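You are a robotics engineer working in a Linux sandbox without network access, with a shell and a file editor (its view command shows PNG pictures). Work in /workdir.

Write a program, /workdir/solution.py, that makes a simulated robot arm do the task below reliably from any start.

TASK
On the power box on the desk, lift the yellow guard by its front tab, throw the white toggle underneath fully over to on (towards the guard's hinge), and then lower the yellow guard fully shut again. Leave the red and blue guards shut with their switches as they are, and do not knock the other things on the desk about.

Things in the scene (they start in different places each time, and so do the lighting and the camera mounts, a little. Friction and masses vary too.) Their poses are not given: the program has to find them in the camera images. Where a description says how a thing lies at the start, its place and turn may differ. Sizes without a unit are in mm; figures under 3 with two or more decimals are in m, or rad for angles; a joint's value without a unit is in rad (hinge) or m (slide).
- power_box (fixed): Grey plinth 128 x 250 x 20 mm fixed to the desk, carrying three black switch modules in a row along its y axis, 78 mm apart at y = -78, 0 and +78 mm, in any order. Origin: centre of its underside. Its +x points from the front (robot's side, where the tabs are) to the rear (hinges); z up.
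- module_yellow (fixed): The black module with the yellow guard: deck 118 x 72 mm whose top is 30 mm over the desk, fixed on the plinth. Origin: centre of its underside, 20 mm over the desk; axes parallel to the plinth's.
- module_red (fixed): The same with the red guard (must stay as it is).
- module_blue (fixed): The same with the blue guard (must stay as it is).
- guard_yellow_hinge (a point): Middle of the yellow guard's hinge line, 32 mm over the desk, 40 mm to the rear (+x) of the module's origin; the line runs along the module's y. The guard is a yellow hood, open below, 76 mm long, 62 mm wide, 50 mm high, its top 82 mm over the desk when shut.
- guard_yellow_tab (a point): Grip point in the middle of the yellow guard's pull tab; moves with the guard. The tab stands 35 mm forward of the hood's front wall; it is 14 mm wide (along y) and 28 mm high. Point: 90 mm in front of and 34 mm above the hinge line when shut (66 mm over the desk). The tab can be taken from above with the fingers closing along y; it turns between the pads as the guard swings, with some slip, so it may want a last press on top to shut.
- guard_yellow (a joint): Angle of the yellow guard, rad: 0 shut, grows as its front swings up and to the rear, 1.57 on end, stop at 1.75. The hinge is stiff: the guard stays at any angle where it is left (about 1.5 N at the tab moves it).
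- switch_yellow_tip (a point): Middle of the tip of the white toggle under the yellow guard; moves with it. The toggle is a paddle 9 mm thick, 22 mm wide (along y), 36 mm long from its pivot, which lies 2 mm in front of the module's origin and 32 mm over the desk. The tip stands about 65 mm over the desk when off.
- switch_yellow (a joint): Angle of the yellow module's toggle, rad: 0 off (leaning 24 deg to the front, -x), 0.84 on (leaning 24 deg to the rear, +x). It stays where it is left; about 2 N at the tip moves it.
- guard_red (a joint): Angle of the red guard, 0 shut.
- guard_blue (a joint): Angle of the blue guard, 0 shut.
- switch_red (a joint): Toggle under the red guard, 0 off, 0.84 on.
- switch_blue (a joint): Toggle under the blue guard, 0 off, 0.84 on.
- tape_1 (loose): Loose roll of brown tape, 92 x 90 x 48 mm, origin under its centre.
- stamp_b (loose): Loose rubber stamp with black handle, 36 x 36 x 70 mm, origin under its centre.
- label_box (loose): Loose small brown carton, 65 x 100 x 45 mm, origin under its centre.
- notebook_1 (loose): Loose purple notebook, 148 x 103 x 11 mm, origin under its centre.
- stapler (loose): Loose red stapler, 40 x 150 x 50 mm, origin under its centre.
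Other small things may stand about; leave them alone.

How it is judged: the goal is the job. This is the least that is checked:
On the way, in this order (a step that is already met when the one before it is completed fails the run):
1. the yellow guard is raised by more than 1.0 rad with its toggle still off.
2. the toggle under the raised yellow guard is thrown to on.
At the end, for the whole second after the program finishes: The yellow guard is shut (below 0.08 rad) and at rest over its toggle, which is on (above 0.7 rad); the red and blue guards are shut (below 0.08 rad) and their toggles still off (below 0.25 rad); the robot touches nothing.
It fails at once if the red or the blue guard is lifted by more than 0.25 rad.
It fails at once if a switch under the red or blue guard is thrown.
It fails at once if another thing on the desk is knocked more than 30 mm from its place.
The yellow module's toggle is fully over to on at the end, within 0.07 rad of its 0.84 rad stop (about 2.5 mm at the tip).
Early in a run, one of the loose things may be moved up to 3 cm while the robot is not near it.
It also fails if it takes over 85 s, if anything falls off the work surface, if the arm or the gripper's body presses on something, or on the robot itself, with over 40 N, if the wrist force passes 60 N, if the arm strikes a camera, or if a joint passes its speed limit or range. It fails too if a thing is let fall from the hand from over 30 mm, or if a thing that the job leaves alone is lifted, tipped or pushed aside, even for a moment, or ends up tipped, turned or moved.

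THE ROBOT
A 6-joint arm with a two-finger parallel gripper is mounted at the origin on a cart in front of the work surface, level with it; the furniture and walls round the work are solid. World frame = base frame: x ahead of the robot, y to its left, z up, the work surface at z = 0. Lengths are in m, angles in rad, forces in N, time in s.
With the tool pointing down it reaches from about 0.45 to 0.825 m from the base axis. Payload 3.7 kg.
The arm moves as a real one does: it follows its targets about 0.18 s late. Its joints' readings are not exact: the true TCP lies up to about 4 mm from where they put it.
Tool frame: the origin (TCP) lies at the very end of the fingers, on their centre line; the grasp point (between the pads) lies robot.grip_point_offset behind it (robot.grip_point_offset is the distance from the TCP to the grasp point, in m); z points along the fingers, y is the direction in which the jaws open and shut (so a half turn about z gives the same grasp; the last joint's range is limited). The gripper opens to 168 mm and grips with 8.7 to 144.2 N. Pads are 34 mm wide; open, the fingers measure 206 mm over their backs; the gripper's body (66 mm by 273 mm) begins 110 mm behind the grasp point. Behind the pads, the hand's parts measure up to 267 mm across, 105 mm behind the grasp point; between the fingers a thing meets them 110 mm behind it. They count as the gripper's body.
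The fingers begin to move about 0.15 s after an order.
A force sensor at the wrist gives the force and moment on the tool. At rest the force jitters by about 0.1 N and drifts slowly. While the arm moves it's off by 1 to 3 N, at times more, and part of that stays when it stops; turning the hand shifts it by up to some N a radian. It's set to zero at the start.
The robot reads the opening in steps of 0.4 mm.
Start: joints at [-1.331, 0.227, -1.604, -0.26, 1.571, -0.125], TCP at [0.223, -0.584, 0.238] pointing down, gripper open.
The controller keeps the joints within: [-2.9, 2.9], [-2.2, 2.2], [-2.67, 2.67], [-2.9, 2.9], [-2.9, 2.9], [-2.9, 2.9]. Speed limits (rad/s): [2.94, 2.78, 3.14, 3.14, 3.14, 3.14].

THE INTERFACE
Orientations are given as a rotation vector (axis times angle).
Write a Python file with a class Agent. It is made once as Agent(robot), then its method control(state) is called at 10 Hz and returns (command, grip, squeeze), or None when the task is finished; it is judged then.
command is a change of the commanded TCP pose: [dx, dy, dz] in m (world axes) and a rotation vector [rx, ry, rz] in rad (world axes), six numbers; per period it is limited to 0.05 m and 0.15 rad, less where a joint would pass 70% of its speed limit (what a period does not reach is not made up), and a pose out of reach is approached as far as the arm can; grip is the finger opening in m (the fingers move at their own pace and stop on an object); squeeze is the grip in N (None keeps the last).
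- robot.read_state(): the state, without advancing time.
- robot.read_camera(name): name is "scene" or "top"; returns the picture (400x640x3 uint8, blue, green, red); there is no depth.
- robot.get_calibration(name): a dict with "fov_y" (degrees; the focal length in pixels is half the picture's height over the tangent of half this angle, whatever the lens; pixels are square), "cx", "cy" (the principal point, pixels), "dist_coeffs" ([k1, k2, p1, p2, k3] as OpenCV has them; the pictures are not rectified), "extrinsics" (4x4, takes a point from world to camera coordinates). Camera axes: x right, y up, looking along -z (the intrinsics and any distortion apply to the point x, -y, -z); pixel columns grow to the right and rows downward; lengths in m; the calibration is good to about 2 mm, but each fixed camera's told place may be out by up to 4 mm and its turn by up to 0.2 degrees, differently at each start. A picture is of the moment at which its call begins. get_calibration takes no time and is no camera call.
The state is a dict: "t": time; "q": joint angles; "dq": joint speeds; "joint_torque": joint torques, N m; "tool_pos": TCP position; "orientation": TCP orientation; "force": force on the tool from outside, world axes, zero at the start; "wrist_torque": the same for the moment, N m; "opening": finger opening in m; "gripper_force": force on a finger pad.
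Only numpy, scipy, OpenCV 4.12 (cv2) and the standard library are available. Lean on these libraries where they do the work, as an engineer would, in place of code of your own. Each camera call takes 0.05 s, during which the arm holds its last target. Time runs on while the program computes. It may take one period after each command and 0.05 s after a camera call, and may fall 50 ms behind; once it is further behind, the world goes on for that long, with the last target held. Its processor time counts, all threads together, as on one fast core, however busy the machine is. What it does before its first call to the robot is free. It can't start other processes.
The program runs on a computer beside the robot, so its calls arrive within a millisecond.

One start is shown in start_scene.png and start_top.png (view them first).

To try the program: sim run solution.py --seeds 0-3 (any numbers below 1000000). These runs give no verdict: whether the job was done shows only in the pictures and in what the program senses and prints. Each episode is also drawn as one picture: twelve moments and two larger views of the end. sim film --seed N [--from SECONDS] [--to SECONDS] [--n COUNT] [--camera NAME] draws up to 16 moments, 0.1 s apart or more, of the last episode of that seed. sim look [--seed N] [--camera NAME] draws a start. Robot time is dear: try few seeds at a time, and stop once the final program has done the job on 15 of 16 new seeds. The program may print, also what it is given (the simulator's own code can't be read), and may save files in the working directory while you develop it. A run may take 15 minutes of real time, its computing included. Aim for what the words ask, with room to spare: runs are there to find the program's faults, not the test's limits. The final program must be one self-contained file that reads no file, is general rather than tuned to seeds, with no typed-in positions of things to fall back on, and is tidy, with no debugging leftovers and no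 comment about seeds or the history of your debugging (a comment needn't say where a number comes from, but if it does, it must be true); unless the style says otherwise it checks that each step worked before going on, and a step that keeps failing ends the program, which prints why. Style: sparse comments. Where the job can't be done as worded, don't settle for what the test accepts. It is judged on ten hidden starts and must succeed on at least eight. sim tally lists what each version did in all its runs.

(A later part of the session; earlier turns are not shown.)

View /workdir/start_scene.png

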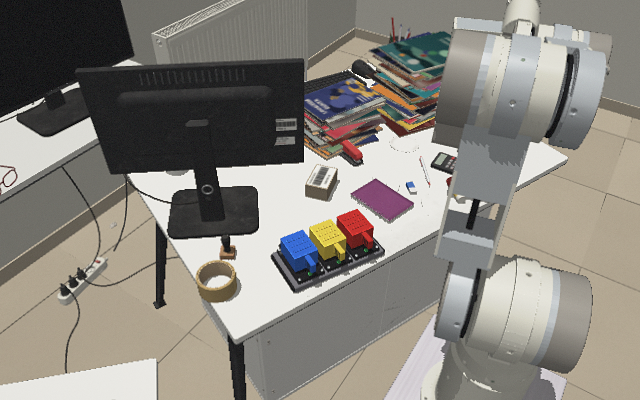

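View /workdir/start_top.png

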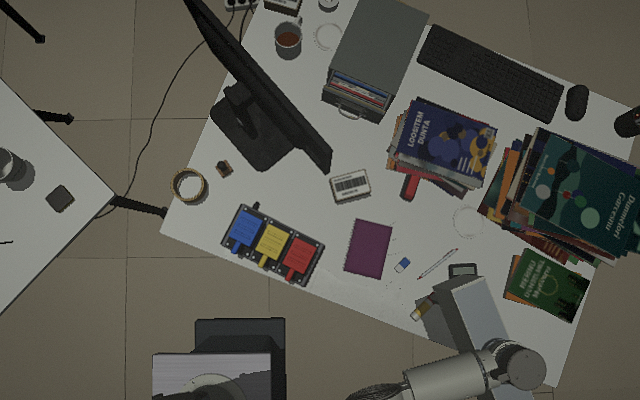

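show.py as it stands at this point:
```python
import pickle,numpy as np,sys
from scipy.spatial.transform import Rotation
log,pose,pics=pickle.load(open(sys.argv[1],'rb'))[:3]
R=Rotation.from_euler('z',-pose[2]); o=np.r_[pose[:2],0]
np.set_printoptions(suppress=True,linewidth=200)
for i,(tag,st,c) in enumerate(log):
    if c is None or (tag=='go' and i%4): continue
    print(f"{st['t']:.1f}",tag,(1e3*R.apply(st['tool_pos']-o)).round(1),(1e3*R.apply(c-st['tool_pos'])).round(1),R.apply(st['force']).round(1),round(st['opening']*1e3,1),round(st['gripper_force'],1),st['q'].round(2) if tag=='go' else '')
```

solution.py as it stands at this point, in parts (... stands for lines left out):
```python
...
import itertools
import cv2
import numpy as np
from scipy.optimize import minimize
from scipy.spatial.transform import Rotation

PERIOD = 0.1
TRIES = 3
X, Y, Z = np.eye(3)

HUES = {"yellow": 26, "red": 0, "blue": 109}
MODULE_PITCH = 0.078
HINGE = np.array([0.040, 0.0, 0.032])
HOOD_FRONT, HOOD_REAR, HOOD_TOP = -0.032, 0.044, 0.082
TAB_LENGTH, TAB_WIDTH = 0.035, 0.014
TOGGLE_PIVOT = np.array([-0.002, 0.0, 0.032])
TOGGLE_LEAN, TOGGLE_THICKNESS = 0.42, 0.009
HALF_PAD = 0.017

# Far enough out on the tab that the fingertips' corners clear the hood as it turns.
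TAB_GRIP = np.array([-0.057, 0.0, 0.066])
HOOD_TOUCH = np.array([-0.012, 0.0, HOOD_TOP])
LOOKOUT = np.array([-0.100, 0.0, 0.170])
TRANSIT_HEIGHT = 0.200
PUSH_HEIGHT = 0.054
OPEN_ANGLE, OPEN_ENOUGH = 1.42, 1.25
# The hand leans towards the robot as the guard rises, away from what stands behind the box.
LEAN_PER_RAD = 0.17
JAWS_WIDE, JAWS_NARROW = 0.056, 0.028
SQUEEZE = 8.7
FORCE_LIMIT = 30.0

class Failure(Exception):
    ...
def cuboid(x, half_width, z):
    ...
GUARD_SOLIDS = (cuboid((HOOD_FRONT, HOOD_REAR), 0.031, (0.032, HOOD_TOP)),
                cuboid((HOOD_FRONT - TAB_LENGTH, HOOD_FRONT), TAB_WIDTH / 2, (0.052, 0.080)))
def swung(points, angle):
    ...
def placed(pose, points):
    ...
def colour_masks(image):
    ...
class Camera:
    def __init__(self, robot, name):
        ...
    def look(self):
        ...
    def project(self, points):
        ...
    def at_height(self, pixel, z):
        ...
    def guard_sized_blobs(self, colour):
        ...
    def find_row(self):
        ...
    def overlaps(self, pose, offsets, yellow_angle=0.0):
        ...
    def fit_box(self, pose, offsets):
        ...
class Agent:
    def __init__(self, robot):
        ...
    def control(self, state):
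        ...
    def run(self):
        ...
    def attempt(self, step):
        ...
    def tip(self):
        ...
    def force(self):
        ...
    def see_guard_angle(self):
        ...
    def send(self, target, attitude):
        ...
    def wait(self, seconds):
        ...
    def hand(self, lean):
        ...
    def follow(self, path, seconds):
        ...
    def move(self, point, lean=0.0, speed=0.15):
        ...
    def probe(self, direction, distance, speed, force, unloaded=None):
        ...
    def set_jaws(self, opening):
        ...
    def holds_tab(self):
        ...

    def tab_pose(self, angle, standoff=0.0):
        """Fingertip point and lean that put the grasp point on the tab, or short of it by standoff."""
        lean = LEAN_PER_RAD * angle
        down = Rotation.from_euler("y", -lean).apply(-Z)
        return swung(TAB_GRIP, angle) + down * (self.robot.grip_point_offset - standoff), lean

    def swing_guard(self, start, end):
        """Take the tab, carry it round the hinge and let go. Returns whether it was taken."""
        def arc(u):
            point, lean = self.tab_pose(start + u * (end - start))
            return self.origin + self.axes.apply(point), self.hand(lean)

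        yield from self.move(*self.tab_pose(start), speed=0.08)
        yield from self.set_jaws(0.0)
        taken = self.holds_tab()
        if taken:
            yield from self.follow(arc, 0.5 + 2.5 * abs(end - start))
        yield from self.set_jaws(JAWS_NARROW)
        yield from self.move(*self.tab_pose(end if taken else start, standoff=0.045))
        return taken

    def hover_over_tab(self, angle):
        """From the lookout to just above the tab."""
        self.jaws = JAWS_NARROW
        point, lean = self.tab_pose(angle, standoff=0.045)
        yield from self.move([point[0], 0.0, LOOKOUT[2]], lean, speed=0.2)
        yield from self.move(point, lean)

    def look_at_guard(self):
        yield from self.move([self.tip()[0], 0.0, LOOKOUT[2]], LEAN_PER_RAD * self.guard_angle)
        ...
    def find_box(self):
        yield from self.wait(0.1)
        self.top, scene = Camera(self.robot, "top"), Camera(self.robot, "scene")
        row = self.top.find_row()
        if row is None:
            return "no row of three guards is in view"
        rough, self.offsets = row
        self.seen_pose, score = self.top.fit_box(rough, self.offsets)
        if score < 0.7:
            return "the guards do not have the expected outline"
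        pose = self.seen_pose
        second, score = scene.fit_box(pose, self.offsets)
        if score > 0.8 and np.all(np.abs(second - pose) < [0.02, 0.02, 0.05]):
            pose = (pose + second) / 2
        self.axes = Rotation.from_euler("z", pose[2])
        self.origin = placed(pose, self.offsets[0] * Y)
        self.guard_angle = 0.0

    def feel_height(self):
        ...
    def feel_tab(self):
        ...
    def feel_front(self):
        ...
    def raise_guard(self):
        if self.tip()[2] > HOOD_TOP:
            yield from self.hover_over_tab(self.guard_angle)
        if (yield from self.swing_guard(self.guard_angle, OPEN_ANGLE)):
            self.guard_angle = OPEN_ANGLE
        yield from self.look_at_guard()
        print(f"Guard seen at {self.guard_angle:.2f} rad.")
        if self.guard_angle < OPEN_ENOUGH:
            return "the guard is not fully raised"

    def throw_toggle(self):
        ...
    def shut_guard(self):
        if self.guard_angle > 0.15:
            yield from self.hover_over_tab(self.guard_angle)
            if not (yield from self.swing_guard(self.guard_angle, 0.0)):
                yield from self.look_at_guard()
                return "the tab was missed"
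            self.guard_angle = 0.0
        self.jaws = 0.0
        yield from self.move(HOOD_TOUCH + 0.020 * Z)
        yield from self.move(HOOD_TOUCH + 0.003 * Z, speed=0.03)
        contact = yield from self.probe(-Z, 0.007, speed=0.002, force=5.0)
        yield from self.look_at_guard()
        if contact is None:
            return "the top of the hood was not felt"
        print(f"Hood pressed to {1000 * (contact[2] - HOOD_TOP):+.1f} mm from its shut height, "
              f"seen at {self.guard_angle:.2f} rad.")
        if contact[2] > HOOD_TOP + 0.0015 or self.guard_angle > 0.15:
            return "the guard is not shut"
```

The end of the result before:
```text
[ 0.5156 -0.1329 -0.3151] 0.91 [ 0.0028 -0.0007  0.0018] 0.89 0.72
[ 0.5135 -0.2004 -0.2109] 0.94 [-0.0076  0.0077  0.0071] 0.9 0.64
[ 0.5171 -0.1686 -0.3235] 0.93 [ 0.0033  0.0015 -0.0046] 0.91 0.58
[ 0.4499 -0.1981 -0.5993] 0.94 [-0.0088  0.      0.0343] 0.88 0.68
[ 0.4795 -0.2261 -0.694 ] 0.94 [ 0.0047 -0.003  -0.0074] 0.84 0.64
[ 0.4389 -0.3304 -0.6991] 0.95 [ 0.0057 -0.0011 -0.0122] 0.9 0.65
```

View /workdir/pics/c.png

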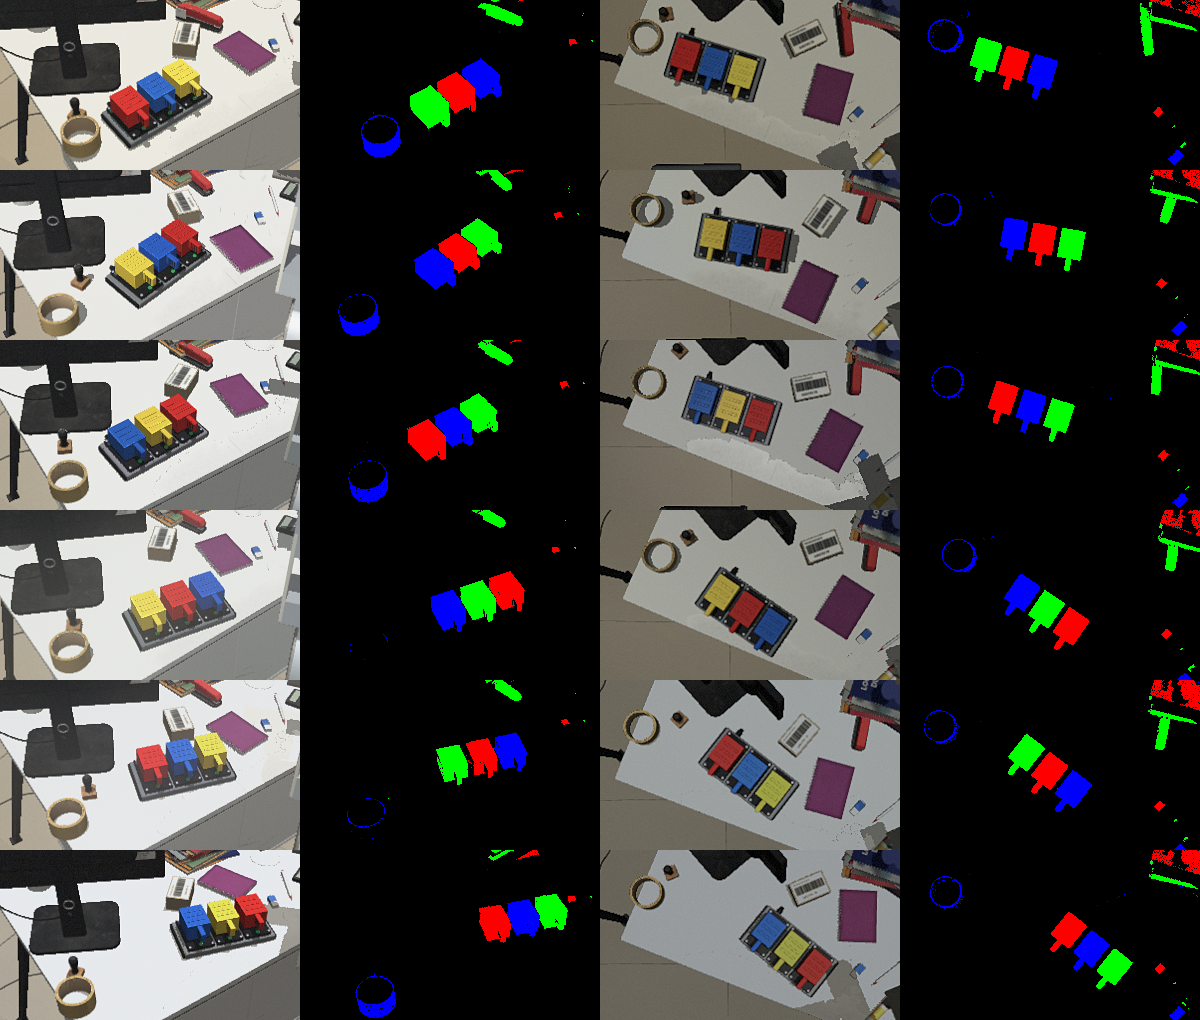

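```bash
cd /workdir; python3 - <<'E'
s=open('solution.py').read()
s=s.replace('''        pose = self.seen_pose
''','''        pose = self.seen_pose.copy()
''').replace('''        if score > 0.8 and np.all(np.abs(second - pose) < [0.02, 0.02, 0.05]):
            pose = (pose + second) / 2
''','''        if score > 0.8 and np.linalg.norm(second[:2] - pose[:2]) < 0.02:
            pose[:2] = (pose[:2] + second[:2]) / 2
''').replace('"yellow": 26','"yellow": 27')
open('solution.py','w').write(s)
E
cat solution.py devtail.py > dev.py; sim run dev.py --seeds 1
```

```text
seed 1: ran (57.92 s, 0.12 s of it while the program computed)
  peaks (forces smoothed over 0.04 s; joint_speed as a share of its limit): {'wrist_N': 21.13, 'joint_speed': 0.22}
  printed:
    Guard seen at 1.43 rad.
    Toggle stopped +1.4 mm from its expected stop.
    Hood pressed to -0.0 mm from its shut height, seen at 0.00 rad.
    Done at 56.5 s.
    /workdir/data/r00.pkl origin [ 0.491  -0.211  -0.0018] minus top view [-0.0003 -0.0039 -0.0018] yaw -0.315 -0.078
    {'find_box': 3.2, 'feel_height': 13.5, 'feel_tab': 22.4, 'feel_front': 7.9, 'raise_guard': 11.4, 'throw_toggle': 13.1, 'shut_guard': 14.8} q3 -2.4
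seed 1 drawn, picture: /workdir/pics/film_8_1.png
1 run
```

```bash
cd /workdir; sim film --seed 1 --from 20 --to 56 --n 16; cat > show.py <<'E'
import pickle,numpy as np,sys
from scipy.spatial.transform import Rotation
d=pickle.load(open(sys.argv[1],'rb')); log,pose=d[:2]
R=Rotation.from_euler('z',-pose[2]); o=d[6]
np.set_printoptions(suppress=True,linewidth=200)
for i,(tag,st,c) in enumerate(log):
    if tag not in sys.argv[3:] or i%int(sys.argv[2]): continue
    print(f"{st['t']:.1f}",tag[:7],(1e3*R.apply(st['tool_pos']-o)).round(1),R.apply(st['force']).round(1),round(st['opening']*1e3,1),round(st['gripper_force'],1))
E
python3 show.py data/r00.pkl 2 feel_tab raise_guard throw_toggle shut_guard
cat > pp.py <<'E'
import pickle,cv2,numpy as np,sys
from solution import *
rows=[]
for f in sys.argv[1:]:
    d=pickle.load(open(f,'rb'))
    class R:
        def read_camera(s,n): return d[2][0]['top']
        def get_calibration(s,n): return d[5]
    u,v=Camera(R(),'top').project(d[6][None]+[0,0,.06])[0].astype(int)
    rows.append(np.hstack([cv2.resize(p['top'][v-50:v+40,u-45:u+45],(360,360)) for p in (d[2][0],d[2][-1])]+[cv2.resize(p['scene'][150:290,240:420],(460,360)) for p in (d[2][0],d[2][-1])]))
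cv2.imwrite('pics/c.png',np.vstack(rows))
E
python3 pp.py data/r00.pkl; ls pics
```

View /workdir/pics/film_8_1.png

View /workdir/pics/c.png

```text
picture: /workdir/pics/part_0_1.png
10.9 feel_ta [-11.7   3.7  84.8] [ 0.6  2.  -0.4] 0.4 0.0
11.1 feel_ta [-11.2   3.5  91. ] [0.5 1.6 0. ] 0.4 0.0
11.3 feel_ta [-10.7   3.4  95.1] [0.3 1.7 0.3] 0.4 0.0
11.5 feel_ta [-12.    3.4  95. ] [1.8 1.2 0.3] 3.7 0.0
11.7 feel_ta [-23.1   3.6  94.4] [1.3 0.8 0.1] 32.9 0.0
11.9 feel_ta [-40.7   3.4  95.4] [0.2 2.  0.4] 55.0 0.0
12.1 feel_ta [-56.3   3.3  95.8] [-0.1  2.2 -0.5] 56.1 0.0
12.3 feel_ta [-62.    3.4  95.3] [0.2 1.4 0.2] 56.1 0.0
12.5 feel_ta [-62.8   3.5  94.6] [-0.1  1.6  1. ] 56.1 0.0
12.7 feel_ta [-62.7   3.4  91.5] [-0.1  0.9  1.2] 56.1 0.0
12.9 feel_ta [-63.1   3.5  83.4] [0.8 1.9 0.8] 56.1 0.0
13.1 feel_ta [-63.2   3.5  73.4] [0.1 2.2 0.4] 56.1 0.0
13.3 feel_ta [-63.3   3.5  63.3] [ 0.6  2.5 -0. ] 56.1 0.0
13.5 feel_ta [-63.4   3.5  55.4] [ 0.3  1.8 -0.1] 56.1 0.0
13.7 feel_ta [-63.3   3.5  51.6] [-0.   1.5 -0.5] 56.1 0.0
13.9 feel_ta [-63.    3.4  51.4] [ 0.1  2.  -0.2] 56.1 0.0
14.1 feel_ta [-63.    3.4  51.2] [ 0.3  1.8 -0.3] 53.5 0.0
14.3 feel_ta [-63.1   3.5  51. ] [ 0.1  1.8 -0.2] 43.8 0.0
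14.5 feel_ta [-63.2   3.5  50.9] [ 0.1  1.9 -0.2] 33.7 0.0
14.7 feel_ta [-63.2   3.5  50.9] [ 0.1  1.8 -0.2] 23.6 0.0
14.9 feel_ta [-63.1   0.4  51.5] [ 13.5 -16.4  -7. ] 14.6 8.9
15.1 feel_ta [-63.1   0.1  51.6] [ 10.  -12.2  -4.7] 14.2 8.7
15.3 feel_ta [-63.1   0.1  51.6] [ 10.2 -12.   -4.8] 14.2 8.7
15.5 feel_ta [-62.9   1.4  51.4] [-0.4  2.3 -0. ] 17.6 0.0
15.7 feel_ta [-62.9   3.1  51.1] [ 0.1  1.6 -0.4] 28.0 0.0
20.3 raise_g [-50.9  -0.4  45.6] [ 0.5  1.4 -0.6] 28.0 0.0
20.5 raise_g [-53.7  -0.5  49.8] [0.3 1.8 0.3] 28.0 0.0
20.7 raise_g [-55.4  -0.7  55.4] [0.2 1.2 0.9] 28.0 0.0
20.9 raise_g [-56.6  -0.5  55.4] [-0.   1.2 -0.5] 28.0 0.0
21.1 raise_g [-56.8  -0.1  55.2] [-2.5  1.   3. ] 14.2 7.8
21.3 raise_g [-56.8  -0.1  55.2] [-1.6  1.1  1.3] 14.2 8.7
21.5 raise_g [-56.8  -0.1  55.2] [ 0.5  1.  -1.8] 14.2 8.7
21.7 raise_g [-56.7  -0.1  55.7] [ 3.9  1.8 -5.1] 14.2 8.7
21.9 raise_g [-55.9  -0.2  57.7] [ 2.7  2.7 -4.7] 14.2 8.7
22.1 raise_g [-54.5  -0.2  61.1] [ 3.8  3.8 -5.5] 14.2 8.7
22.3 raise_g [-52.6  -0.2  65.6] [ 7.6  2.  -6.9] 14.2 8.7
22.5 raise_g [-49.9  -0.2  71.1] [ 2.9  2.6 -4.9] 14.2 8.7
22.7 raise_g [-45.3  -0.2  78. ] [-1.3  4.1 -2.8] 14.2 8.7
22.9 raise_g [-39.2  -0.3  85.7] [ 0.7  7.  -4.2] 14.2 8.7
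23.1 raise_g [-32.5  -0.3  93. ] [ 1.2  6.2 -6.7] 14.2 8.7
23.3 raise_g [-24.7  -0.3 100. ] [ 1.   6.2 -6.2] 14.2 8.7
23.5 raise_g [-15.4  -0.4 107.4] [ 1.8  6.3 -7.8] 14.2 8.7
23.7 raise_g [ -5.5  -0.4 112.9] [-1.2  5.8 -5.3] 14.2 8.7
23.9 raise_g [  4.6  -0.4 117.3] [-1.1  5.9 -5.5] 14.2 8.7
24.1 raise_g [ 14.9  -0.5 120.6] [-1.7  6.7 -4.8] 14.2 8.7
24.3 raise_g [ 24.8  -0.5 122.8] [-1.3  5.5 -4.3] 14.2 8.7
24.5 raise_g [ 34.1  -0.5 124. ] [-1.7  6.9 -4.6] 14.2 8.7
24.7 raise_g [ 42.4  -0.6 124.4] [-3.   6.7 -3.4] 14.2 8.7
24.9 raise_g [ 49.4  -0.6 124.2] [-3.1  6.6 -3.1] 14.2 8.7
25.1 raise_g [ 55.   -0.6 123.8] [-2.4  6.3 -1.9] 14.2 8.7
25.3 raise_g [ 59.   -0.6 123.4] [-2.8  6.3 -1.7] 14.2 8.7
25.5 raise_g [ 61.3  -0.6 123. ] [-3.1  6.2 -2.3] 14.2 8.7
25.7 raise_g [ 62.   -0.6 122.9] [-3.   6.4 -2.5] 14.2 8.7
25.9 raise_g [ 62.4  -1.  123.4] [0.1 1.9 0.2] 17.6 0.0
26.1 raise_g [ 62.9  -1.1 124. ] [0.5 1.5 0.3] 27.7 0.0
26.3 raise_g [ 63.  -1. 124.] [0.7 1.6 0.3] 28.0 0.0
26.5 raise_g [ 60.5  -0.2 126.8] [ 0.7  1.6 -1.2] 28.0 0.0
26.7 raise_g [ 56.9  -0.2 143.8] [-0.8  1.2  0.4] 28.0 0.0
26.9 raise_g [ 53.4  -0.4 161.1] [-0.6  1.8  1.5] 28.0 0.0
27.1 raise_g [ 51.7  -0.4 166.1] [0.1 1.3 1. ] 28.0 0.0
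27.3 raise_g [ 50.9  -0.3 165.6] [ 0.1  1.5 -0.1] 28.0 0.0
27.5 raise_g [ 51.8  -0.5 169.9] [0.1 1.3 0.9] 28.0 0.0
27.7 raise_g [ 51.8  -0.5 170.8] [-0.1  1.8  0.2] 28.0 0.0
27.9 raise_g [ 47.3   0.1 170.7] [0.3 1.4 0.1] 28.0 0.0
28.1 raise_g [ 30.1  -0.2 170.8] [1.1 2.3 0.7] 28.0 0.0
28.3 raise_g [  3.2  -0.3 171.4] [1.  1.  0.2] 28.0 0.0
28.5 raise_g [-29.1  -0.4 172. ] [1.5 1.9 1.6] 28.0 0.0
28.7 raise_g [-60.2  -0.5 172.5] [-0.1  1.5  0.7] 28.0 0.0
28.9 raise_g [-84.2  -0.5 172.8] [-0.6  1.1  0.2] 28.0 0.0
29.1 raise_g [-96.4  -0.5 172.3] [ 0.4  2.1 -0.4] 28.0 0.0
29.5 throw_t [-99.7  -0.3 170.4] [ 0.2  1.5 -0. ] 28.0 0.0
29.7 throw_t [-96.6  -1.1 168.6] [0.9 2.  0.8] 11.2 0.0
29.9 throw_t [-88.3  -0.8 156. ] [0.4 2.5 1.7] 0.4 0.0
30.1 throw_t [-76.9  -0.4 136.9] [0.2 2.4 0.3] 0.4 0.0
30.3 throw_t [-64.5  -0.2 118.1] [ 1.   1.5 -0.2] 0.4 0.0
30.5 throw_t [-55.7   0.  104.8] [ 1.1  1.7 -1. ] 0.4 0.0
30.7 throw_t [-51.   -0.3 102.9] [ 0.  2. -0.] 0.4 0.0
30.9 throw_t [-49.2  -0.7 103.6] [0.1 1.3 0.4] 0.4 0.0
31.1 throw_t [-48.8  -0.7  98.2] [0.4 1.9 0.5] 0.4 0.0
31.3 throw_t [-49.6  -0.5  86.3] [0.9 2.  0.7] 0.4 0.0
31.5 throw_t [-50.   -0.4  72.9] [0.1 1.8 0.4] 0.4 0.0
31.7 throw_t [-50.2  -0.3  61.6] [ 0.7  1.6 -1.1] 0.4 0.0
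31.9 throw_t [-50.1  -0.3  55.8] [0.1 1.6 0.2] 0.4 0.0
32.1 throw_t [-49.6  -0.5  55.5] [0.3 1.8 0.1] 0.4 0.0
32.3 throw_t [-49.8  -0.3  54.9] [-0.   1.4  0.4] 0.4 0.0
32.5 throw_t [-48.   -0.4  54.9] [0.1 1.6 0.5] 0.4 0.0
32.7 throw_t [-45.3  -0.4  54.9] [0.2 1.6 0. ] 0.4 0.0
32.9 throw_t [-41.7  -0.4  54.9] [0.3 1.8 0.5] 0.4 0.0
33.1 throw_t [-37.5  -0.4  54.9] [-0.4  1.6  0.3] 0.4 0.0
33.3 throw_t [-33.2  -0.5  54.9] [-2.   1.9  3.1] 0.4 1.4
33.5 throw_t [-28.6  -0.5  54.9] [-2.   1.9  2.1] 0.4 1.1
33.7 throw_t [-24.7  -0.5  54.9] [-1.7  1.9  1.7] 0.4 0.9
33.9 throw_t [-21.5  -0.5  54.9] [-2.4  1.5  2. ] 0.4 1.3
34.1 throw_t [-19.2  -0.5  54.9] [-1.5  1.2  2. ] 0.4 1.2
34.3 throw_t [-18.1  -0.5  54.9] [-1.9  1.5  1.9] 0.4 1.2
34.5 throw_t [-17.9  -0.5  54.9] [-1.9  0.9  1.8] 0.4 1.2
34.7 throw_t [-17.9  -0.5  54.9] [-2.1  0.9  1.6] 0.4 1.1
34.9 throw_t [-17.6  -0.5  54.9] [-1.7  0.8  1.2] 0.4 1.1
35.1 throw_t [-17.2  -0.5  54.9] [-1.6  0.7  1.5] 0.4 1.1
35.3 throw_t [-16.8  -0.5  54.9] [-1.9  0.6  1.3] 0.4 1.1
35.5 throw_t [-16.4  -0.5  54.9] [-2.2  0.5  1.2] 0.4 1.1
35.7 throw_t [-16.   -0.5  54.9] [-1.9  0.7  0.9] 0.4 1.0
35.9 throw_t [-15.7  -0.4  54.9] [-2.3  0.6  0.5] 0.4 1.0
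36.1 throw_t [-15.3  -0.4  54.8] [-2.2  0.6  0.1] 0.4 1.0
36.3 throw_t [-14.9  -0.4  54.8] [-2.5  0.5 -0.3] 0.4 0.9
36.5 throw_t [-14.4  -0.4  54.9] [-2.4  0.3 -0.4] 0.4 0.9
36.7 throw_t [-14.   -0.4  54.9] [-2.1  0.7 -0.6] 0.4 0.9
36.9 throw_t [-13.6  -0.3  54.9] [-1.9  0.7 -0.7] 0.4 0.9
37.1 throw_t [-13.2  -0.3  54.9] [-2.1  0.9 -0.5] 0.4 0.9
37.3 throw_t [-13.   -0.3  54.7] [-5.5  0.8  0.8] 0.4 2.6
37.5 throw_t [-12.8  -0.3  54.6] [-8.8  0.6  3.6] 0.4 4.8
37.7 throw_t [-12.7  -0.3  54.5] [-11.5   1.    6.1] 0.4 6.7
37.9 throw_t [-13.5   0.1  55. ] [ 0.1  1.5 -0.1] 0.4 0.0
38.1 throw_t [-16.2   0.3  55. ] [ 0.5  1.9 -0.6] 0.4 0.0
38.3 throw_t [-27.5  -0.1  58.3] [ 1.7  2.3 -0.4] 0.4 0.0
38.5 throw_t [-41.9  -0.5  64.2] [-0.9  2.3  0.6] 0.4 0.0
38.7 throw_t [-48.3  -0.6  65.6] [0.1 2.  0.6] 0.4 0.0
38.9 throw_t [-50.9  -0.   65. ] [ 0.7  1.7 -1.3] 0.4 0.0
39.1 throw_t [-51.3   0.   78.6] [-0.2  1.9 -1.3] 0.4 0.0
39.3 throw_t [-50.2  -0.2 106.8] [-0.5  1.5 -0.3] 0.4 0.0
39.5 throw_t [-49.4  -0.5 139. ] [-0.2  3.3 -0.1] 0.4 0.0
39.7 throw_t [-49.1  -0.6 163. ] [0.4 1.8 0.7] 0.4 0.0
39.9 throw_t [-49.7  -0.4 169.9] [-0.3  1.   0.5] 0.4 0.0
40.1 shut_gu [-48.6  -0.7 170.5] [-0.5  1.  -0.6] 3.7 0.0
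40.3 shut_gu [-33.6  -1.7 172.5] [0.4 2.4 0.2] 26.6 0.0
40.5 shut_gu [ -7.8  -1.7 172. ] [0.3 1.6 0.3] 28.0 0.0
40.7 shut_gu [ 21.1  -1.6 170.7] [-0.   0.2 -0.9] 28.0 0.0
40.9 shut_gu [ 41.8  -1.3 168.6] [0.4 1.6 0.9] 28.0 0.0
41.1 shut_gu [ 49.8  -0.9 169.4] [0.3 2.2 0.5] 28.0 0.0
41.3 shut_gu [ 52.1  -0.8 171.6] [-0.2  1.9  1. ] 28.0 0.0
41.5 shut_gu [ 52.2  -0.6 168. ] [-0.6  1.1  1.3] 28.0 0.0
41.7 shut_gu [ 51.9  -0.5 166.5] [-0.4  1.9  0.4] 28.0 0.0
41.9 shut_gu [ 52.7  -0.5 164.9] [-0.   0.9  1.1] 28.0 0.0
42.1 shut_gu [ 54.4  -0.4 156.7] [-0.3  0.8  0.8] 28.0 0.0
42.3 shut_gu [ 56.9  -0.2 144.9] [0.4 1.6 0.9] 28.0 0.0
42.5 shut_gu [ 59.7  -0.1 133.3] [ 0.4  1.6 -0. ] 28.0 0.0
42.7 shut_gu [ 61.4  -0.2 125.1] [-0.3  1.8  0.3] 28.0 0.0
42.9 shut_gu [ 62.2  -0.3 122.8] [-0.3  0.9 -0.3] 28.0 0.0
43.1 shut_gu [ 62.5  -0.4 123. ] [-0.2  1.1  0.4] 24.7 0.0
43.3 shut_gu [ 62.5  -0.5 122.8] [-0.7  1.5  3.2] 14.2 8.7
43.5 shut_gu [ 62.6  -0.5 122.8] [-1.1  1.7  3.5] 14.2 8.7
43.7 shut_gu [ 62.6  -0.5 122.8] [-1.1  1.9  3.5] 14.2 8.7
43.9 shut_gu [ 61.8  -0.4 123. ] [ 3.3 -0.8  0.3] 14.2 8.7
44.1 shut_gu [ 58.5  -0.4 123.4] [ 2.9 -2.3 -0.3] 14.2 8.7
44.3 shut_gu [ 53.8  -0.4 123.8] [ 2.2 -2.2 -1.5] 14.2 8.7
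44.5 shut_gu [ 47.7  -0.4 124.2] [ 3.4 -1.3 -1.7] 14.2 8.7
44.7 shut_gu [ 40.3  -0.4 124.3] [ 3.2 -1.7 -2.7] 14.2 8.7
44.9 shut_gu [ 31.7  -0.3 123.9] [ 4.4 -1.9 -1.8] 14.2 8.7
45.1 shut_gu [ 22.3  -0.3 122.6] [ 2.9 -0.8 -0. ] 14.2 8.7
45.3 shut_gu [ 12.2  -0.3 120. ] [2.5 0.6 2.2] 14.2 8.7
45.5 shut_gu [  1.8  -0.3 116.2] [1.4 0.8 4.3] 14.2 8.7
45.7 shut_gu [ -8.5  -0.3 111.1] [0.8 0.7 4.4] 14.2 8.7
45.9 shut_gu [-18.3  -0.3 104.9] [0.3 1.3 4.7] 14.2 8.7
46.1 shut_gu [-27.   -0.2  98. ] [0.8 2.8 3.4] 14.2 8.7
46.3 shut_gu [-34.3  -0.2  91.4] [-1.3  3.4  5.3] 14.2 8.7
46.5 shut_gu [-41.3  -0.2  83.3] [-1.2  4.4  4.9] 14.2 8.7
46.7 shut_gu [-46.5  -0.2  75.9] [-2.6  4.3  3.8] 14.2 8.7
46.9 shut_gu [-50.3  -0.2  69.5] [-2.4  5.1  4.5] 14.2 8.7
47.1 shut_gu [-53.1  -0.2  64. ] [-2.9  5.8  4. ] 14.2 8.7
47.3 shut_gu [-55.   -0.2  59.7] [-2.5  6.1  3.7] 14.2 8.7
47.5 shut_gu [-56.3  -0.2  56.8] [-2.   6.3  3.9] 14.2 8.7
47.7 shut_gu [-56.7  -0.2  55.4] [-3.5  6.9  8.2] 14.2 8.7
47.9 shut_gu [-56.7  -0.2  55.4] [-6.2  7.9 10.9] 14.2 8.7
48.1 shut_gu [-57.2  -1.4  55.2] [0.7 1.6 0.4] 26.6 0.0
48.3 shut_gu [-57.1  -1.2  55.1] [0.7 1.5 0.4] 28.0 0.0
48.5 shut_gu [-58.1  -0.5  55.2] [ 0.2  1.6 -0.4] 28.0 0.0
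48.7 shut_gu [-57.6  -0.3  66.9] [ 0.6  0.6 -1.4] 28.0 0.0
48.9 shut_gu [-56.2  -0.7  86.5] [0.5 1.8 1.3] 28.0 0.0
49.1 shut_gu [-55.7  -0.8  99.2] [0.6 0.9 1.5] 28.0 0.0
49.3 shut_gu [-56.9  -0.4  99.7] [-0.1  1.9 -0.2] 28.0 0.0
49.5 shut_gu [-50.9  -0.6 101.3] [-0.7  1.2 -0.2] 11.2 0.0
49.7 shut_gu [-35.2  -0.4 101.5] [-0.1  0.1 -1.5] 0.4 0.0
49.9 shut_gu [-19.2  -0.2 101.6] [1.1 1.5 0.7] 0.4 0.0
50.1 shut_gu [-12.9  -0.3 102.4] [0.3 1.7 0.2] 0.4 0.0
50.3 shut_gu [-11.9  -0.4 103.1] [0.4 1.5 0.5] 0.4 0.0
50.5 shut_gu [-11.1  -0.6 101.6] [0.4 1.4 1.1] 0.4 0.0
50.7 shut_gu [-11.5  -0.5  97.2] [0.4 1.4 0.3] 0.4 0.0
50.9 shut_gu [-11.7  -0.4  92.4] [0.8 2.  0.4] 0.4 0.0
51.1 shut_gu [-11.8  -0.4  88.3] [0.4 2.  0.2] 0.4 0.0
51.3 shut_gu [-11.8  -0.4  86.3] [-0.1  1.7 -0.4] 0.4 0.0
51.5 shut_gu [-11.7  -0.4  86.1] [ 0.   1.6 -0. ] 0.4 0.0
51.7 shut_gu [-11.7  -0.4  86. ] [-0.1  1.6 -0. ] 0.4 0.0
51.9 shut_gu [-11.7  -0.4  85.7] [0.4 1.5 0.3] 0.4 0.0
52.1 shut_gu [-11.7  -0.4  85.2] [ 0.2  1.2 -0. ] 0.4 0.0
52.3 shut_gu [-11.7  -0.4  84.8] [0.2 1.3 0.1] 0.4 0.0
52.5 shut_gu [-11.7  -0.4  84.4] [0.1 1.5 0.1] 0.4 0.0
52.7 shut_gu [-11.7  -0.4  84. ] [0.5 1.4 0.3] 0.4 0.0
52.9 shut_gu [-11.7  -0.4  83.6] [0.2 1.7 0.3] 0.4 0.0
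53.1 shut_gu [-11.7  -0.4  83.2] [0.1 1.5 0.2] 0.4 0.0
53.3 shut_gu [-11.7  -0.4  82.8] [0.2 1.6 0.4] 0.4 0.0
53.5 shut_gu [-11.7  -0.4  82.4] [-0.   1.6  0.4] 0.4 0.0
53.7 shut_gu [-11.7  -0.4  82.1] [-1.5  2.   2.6] 0.4 1.2
53.9 shut_gu [-11.7  -0.4  82. ] [-7.9  3.  11.5] 0.4 5.6
54.1 shut_gu [-12.7  -0.2  82.8] [ 0.1  1.6 -0.1] 0.4 0.0
54.3 shut_gu [-12.4  -0.3  84.8] [ 0.   2.  -0.7] 0.4 0.0
54.5 shut_gu [-12.4  -0.3  94.4] [ 0.7  1.8 -1.1] 0.4 0.0
54.7 shut_gu [-11.7  -0.4 114.7] [-0.5  1.3 -0.4] 0.4 0.0
54.9 shut_gu [-11.5  -0.5 138.7] [ 0.8  1.1 -0.3] 0.4 0.0
55.1 shut_gu [-11.4  -0.5 159.5] [-0.6  1.5  0.6] 0.4 0.0
55.3 shut_gu [-11.9  -0.4 169.4] [0.5 1.8 0.8] 0.4 0.0
55.5 shut_gu [-12.8  -0.2 170. ] [ 0.4  1.6 -0.7] 0.4 0.0
55.7 shut_gu [-19.1  -0.1 170.2] [1.1 1.8 0.4] 0.4 0.0
55.9 shut_gu [-40.4  -0.3 170.9] [0.6 1.4 0.7] 0.4 0.0
56.1 shut_gu [-68.2  -0.5 171.8] [0.1 1.8 0.1] 0.4 0.0
56.3 shut_gu [-90.2  -0.7 172.8] [-0.4  1.2 -0.6] 0.4 0.0
56.5 shut_gu [-98.1  -0.6 171.9] [0.2 0.9 0.1] 0.4 0.0
c.png
film_7_1.png
film_8_1.png
look_1.png
look_2.png
look_3.png
look_4.png
part_0_1.png
```

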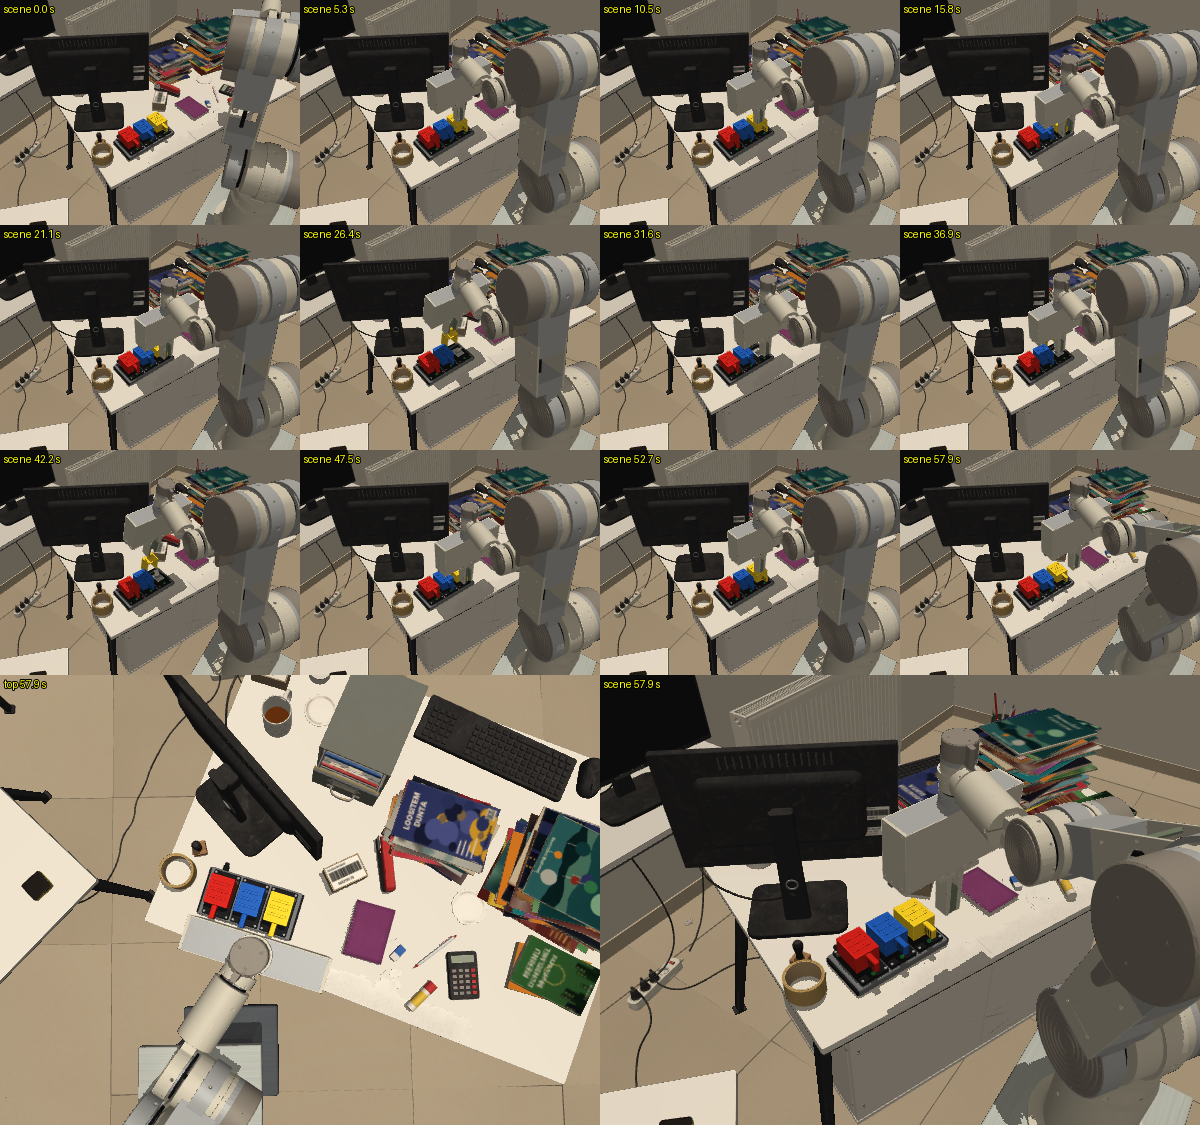

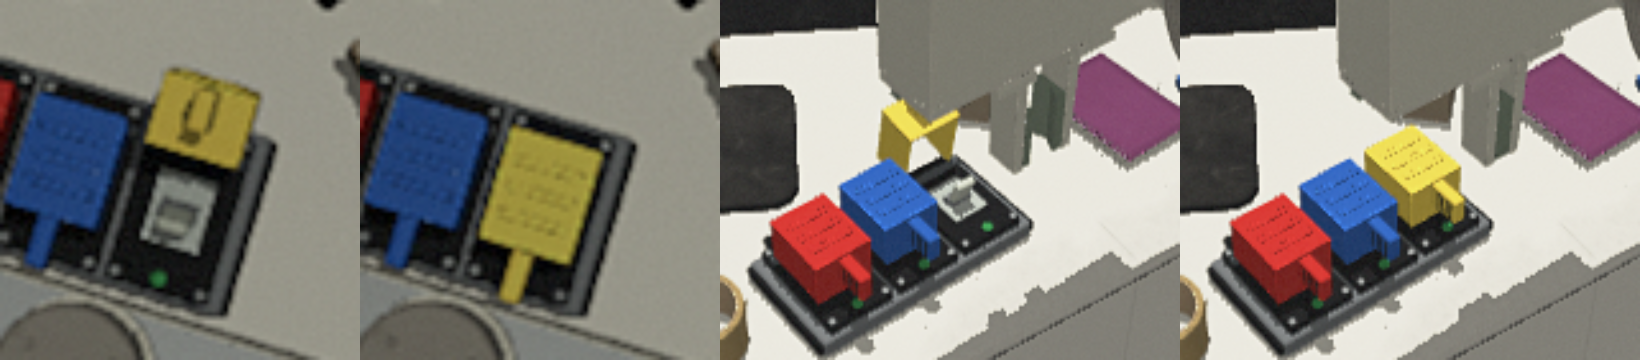

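```bash
cd /workdir; python3 - <<'E'
s=open('solution.py').read()
a=s.index('    def swing_guard'); b=s.index('    def hover_over_tab')
s=s[:a]+'''    def swing_guard(self, end):
        """Take the tab, carry it round the hinge and let go. Returns whether it was held throughout."""
        start = self.guard_angle

        def arc(u):
            point, lean = self.tab_pose(start + u * (end - start))
            return self.origin + self.axes.apply(point), self.hand(lean)

        yield from self.move(*self.tab_pose(start), speed=0.08)
        yield from self.set_jaws(0.0)
        if self.holds_tab():
            yield from self.follow(arc, 0.5 + 2.5 * abs(end - start))
            self.guard_angle = end
        held = self.holds_tab()
        yield from self.set_jaws(JAWS_NARROW)
        yield from self.move(*self.tab_pose(self.guard_angle, standoff=0.045))
        return held

'''+s[b:]
s=s.replace('''    def hover_over_tab(self, angle):
        """From the lookout to just above the tab."""
        self.jaws = JAWS_NARROW
        point, lean = self.tab_pose(angle, standoff=0.045)''','''    def hover_over_tab(self):
        self.jaws = JAWS_NARROW
        point, lean = self.tab_pose(self.guard_angle, standoff=0.045)''')
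s=s.replace('hover_over_tab(self.guard_angle)','hover_over_tab()')
s=s.replace('''        if (yield from self.swing_guard(self.guard_angle, OPEN_ANGLE)):
            self.guard_angle = OPEN_ANGLE
''','''        yield from self.swing_guard(OPEN_ANGLE)
''')
s=s.replace('''swing_guard(self.guard_angle, 0.0)):
                yield from self.look_at_guard()
                return "the tab was missed"
            self.guard_angle = 0.0
''','''swing_guard(0.0)):
                yield from self.look_at_guard()
                return "the tab was missed or lost"
''')
s=s.replace('self.guard_angle > 0.15','self.guard_angle > NEARLY_SHUT').replace('OPEN_ANGLE, OPEN_ENOUGH = 1.42, 1.25','OPEN_ANGLE, OPEN_ENOUGH, NEARLY_SHUT = 1.42, 1.25, 0.15')
open('solution.py','w').write(s)
E
cat solution.py devtail.py > dev.py; cat >> dev.py <<'E'
    def throw_toggle(s):
        r=yield from super().throw_toggle()
        yield from s.move(LOOKOUT); s._pics.append({c:s.robot.read_camera(c) for c in ('top','scene')}); s._pics.reverse()
        s._tag='again'
        return (yield from super().throw_toggle())
E
sim run dev.py --seeds 0,3,4; python3 pp.py data/r0[123].pkl; python3 show.py data/r01.pkl 2 again | sed -n 10,45p
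```

View /workdir/pics/c.png

```text
seed 0: ran (69.09 s, 0.29 s of it while the program computed)
  peaks (forces smoothed over 0.04 s; joint_speed as a share of its limit): {'wrist_N': 16.99, 'joint_speed': 0.23}
  printed:
    Guard seen at 1.40 rad.
    Toggle stopped +1.5 mm from its expected stop.
    Toggle stopped +1.4 mm from its expected stop.
    Hood pressed to +0.5 mm from its shut height, seen at 0.00 rad.
    Done at 67.6 s.
    /workdir/data/r02.pkl origin [ 0.4875 -0.1338 -0.0018] minus top view [-0.0064 -0.0001 -0.0018] yaw -0.599 0.078
    {'find_box': 2.6, 'feel_height': 15.1, 'feel_tab': 13.5, 'feel_front': 19.0, 'raise_guard': 10.1, 'throw_toggle': 14.6, 'again': 14.9, 'shut_guard': 11.3} q3 -2.47
seed 3: ran (68.28 s, 0.07 s of it while the program computed)
  peaks (forces smoothed over 0.04 s; joint_speed as a share of its limit): {'wrist_N': 23.52, 'joint_speed': 0.23}
  printed:
    Guard seen at 1.43 rad.
    Toggle stopped +1.2 mm from its expected stop.
    Toggle stopped +1.3 mm from its expected stop.
    Hood pressed to -0.0 mm from its shut height, seen at 0.00 rad.
    Done at 66.8 s.
    /workdir/data/r01.pkl origin [ 0.5142 -0.165  -0.0018] minus top view [-0.0029  0.0035 -0.0018] yaw -0.324 0.0
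    {'find_box': 2.4, 'feel_height': 12.9, 'feel_tab': 13.7, 'feel_front': 24.2, 'raise_guard': 11.7, 'throw_toggle': 12.7, 'again': 14.8, 'shut_guard': 19.8} q3 -2.37
seed 4: ran (68.6 s, 0.3 s of it while the program computed)
  peaks (forces smoothed over 0.04 s; joint_speed as a share of its limit): {'wrist_N': 22.59, 'joint_speed': 0.24}
  printed:
    Guard seen at 1.43 rad.
    Toggle stopped +1.4 mm from its expected stop.
    Toggle stopped +1.4 mm from its expected stop.
    Hood pressed to -0.0 mm from its shut height, seen at 0.03 rad.
    Done at 67.2 s.
    /workdir/data/r03.pkl origin [ 0.4312 -0.2863 -0.0018] minus top view [ 0.0017 -0.0002 -0.0018] yaw -0.694 -0.078
    {'find_box': 2.7, 'feel_height': 13.2, 'feel_tab': 7.7, 'feel_front': 23.2, 'raise_guard': 10.6, 'throw_toggle': 11.2, 'again': 11.0, 'shut_guard': 18.9} q3 -2.45
seed 0 drawn, picture: /workdir/pics/film_11_0.png
seed 3 drawn, picture: /workdir/pics/film_11_3.png
seed 4 drawn, picture: /workdir/pics/film_11_4.png
3 run
41.7 again [-49.8  -0.4  79.6] [-0.3 -1.1 -1.1] 0.4 0.0
41.9 again [-50.1  -0.4  66.7] [ 0.3 -0.4 -0.1] 0.4 0.0
42.1 again [-50.2  -0.4  57.8] [-0.2  0.4 -0.4] 0.4 0.0
42.3 again [-49.9  -0.4  55.4] [-0.5  0.1 -0.6] 0.4 0.0
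42.5 again [-49.5  -0.5  55.4] [-0.2 -0.  -0.3] 0.4 0.0
42.7 again [-49.4  -0.3  54.6] [-0.6 -0.5 -0.2] 0.4 0.0
42.9 again [-46.7  -0.4  55. ] [-0.5  0.1 -0.3] 0.4 0.0
43.1 again [-43.6  -0.4  54.9] [-0.3 -0.1 -0.4] 0.4 0.0
43.3 again [-39.7  -0.4  54.9] [-0.8 -0.3 -0.3] 0.4 0.0
43.5 again [-35.3  -0.4  54.9] [-0.5  0.1 -0.4] 0.4 0.0
43.7 again [-30.8  -0.4  54.9] [-1.2 -0.1 -0.1] 0.4 0.0
43.9 again [-26.6  -0.4  54.9] [-0.5 -0.1 -0.4] 0.4 0.0
44.1 again [-22.9  -0.4  54.9] [-0.4  0.1 -0.6] 0.4 0.0
44.3 again [-20.1  -0.4  54.9] [-0.3  0.1 -0.2] 0.4 0.0
44.5 again [-18.5  -0.4  54.9] [-0.7 -0.5 -0.4] 0.4 0.0
44.7 again [-17.9  -0.4  54.9] [-0.6 -0.3 -0.6] 0.4 0.0
44.9 again [-17.9  -0.4  55. ] [-0.6 -0.1 -0.8] 0.4 0.0
45.1 again [-17.7  -0.4  54.9] [-0.7 -0.1 -0.9] 0.4 0.0
45.3 again [-17.4  -0.4  54.9] [-0.7 -0.1 -0.7] 0.4 0.0
45.5 again [-17.   -0.5  54.9] [-0.8 -0.  -0.6] 0.4 0.0
45.7 again [-16.6  -0.5  54.9] [-0.7 -0.2 -0.8] 0.4 0.0
45.9 again [-16.2  -0.5  54.9] [-0.7  0.  -0.5] 0.4 0.0
46.1 again [-15.8  -0.5  54.9] [-0.7 -0.3 -0.8] 0.4 0.0
46.3 again [-15.4  -0.5  54.9] [-0.6 -0.2 -0.5] 0.4 0.0
46.5 again [-15.   -0.5  54.9] [-0.4 -0.3 -0.7] 0.4 0.0
46.7 again [-14.6  -0.5  54.9] [-0.2 -0.3 -0.3] 0.4 0.0
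46.9 again [-14.2  -0.5  54.9] [-0.2 -0.5 -0.4] 0.4 0.0
47.1 again [-13.8  -0.5  54.9] [-0.2 -0.3 -0.5] 0.4 0.0
47.3 again [-13.4  -0.4  54.9] [-0.9 -0.5 -0.5] 0.4 0.3
47.5 again [-13.2  -0.4  54.7] [-3.8 -0.5  0.9] 0.4 1.8
47.7 again [-13.   -0.4  54.6] [-7.5 -0.9  3.5] 0.4 4.1
47.9 again [-12.8  -0.4  54.5] [-11.3  -0.3   6.8] 0.4 6.6
48.1 again [-13.2  -0.4  54.6] [-4.  -1.1  3.8] 0.4 2.4
48.3 again [-14.6  -0.2  54.8] [ 0.   0.2 -0.4] 0.4 0.0
48.5 again [-21.1  -0.1  55.7] [ 0.1  0.5 -1.1] 0.4 0.0
48.7 again [-35.1  -0.5  61.5] [-0.9 -0.4 -0.4] 0.4 0.0
```

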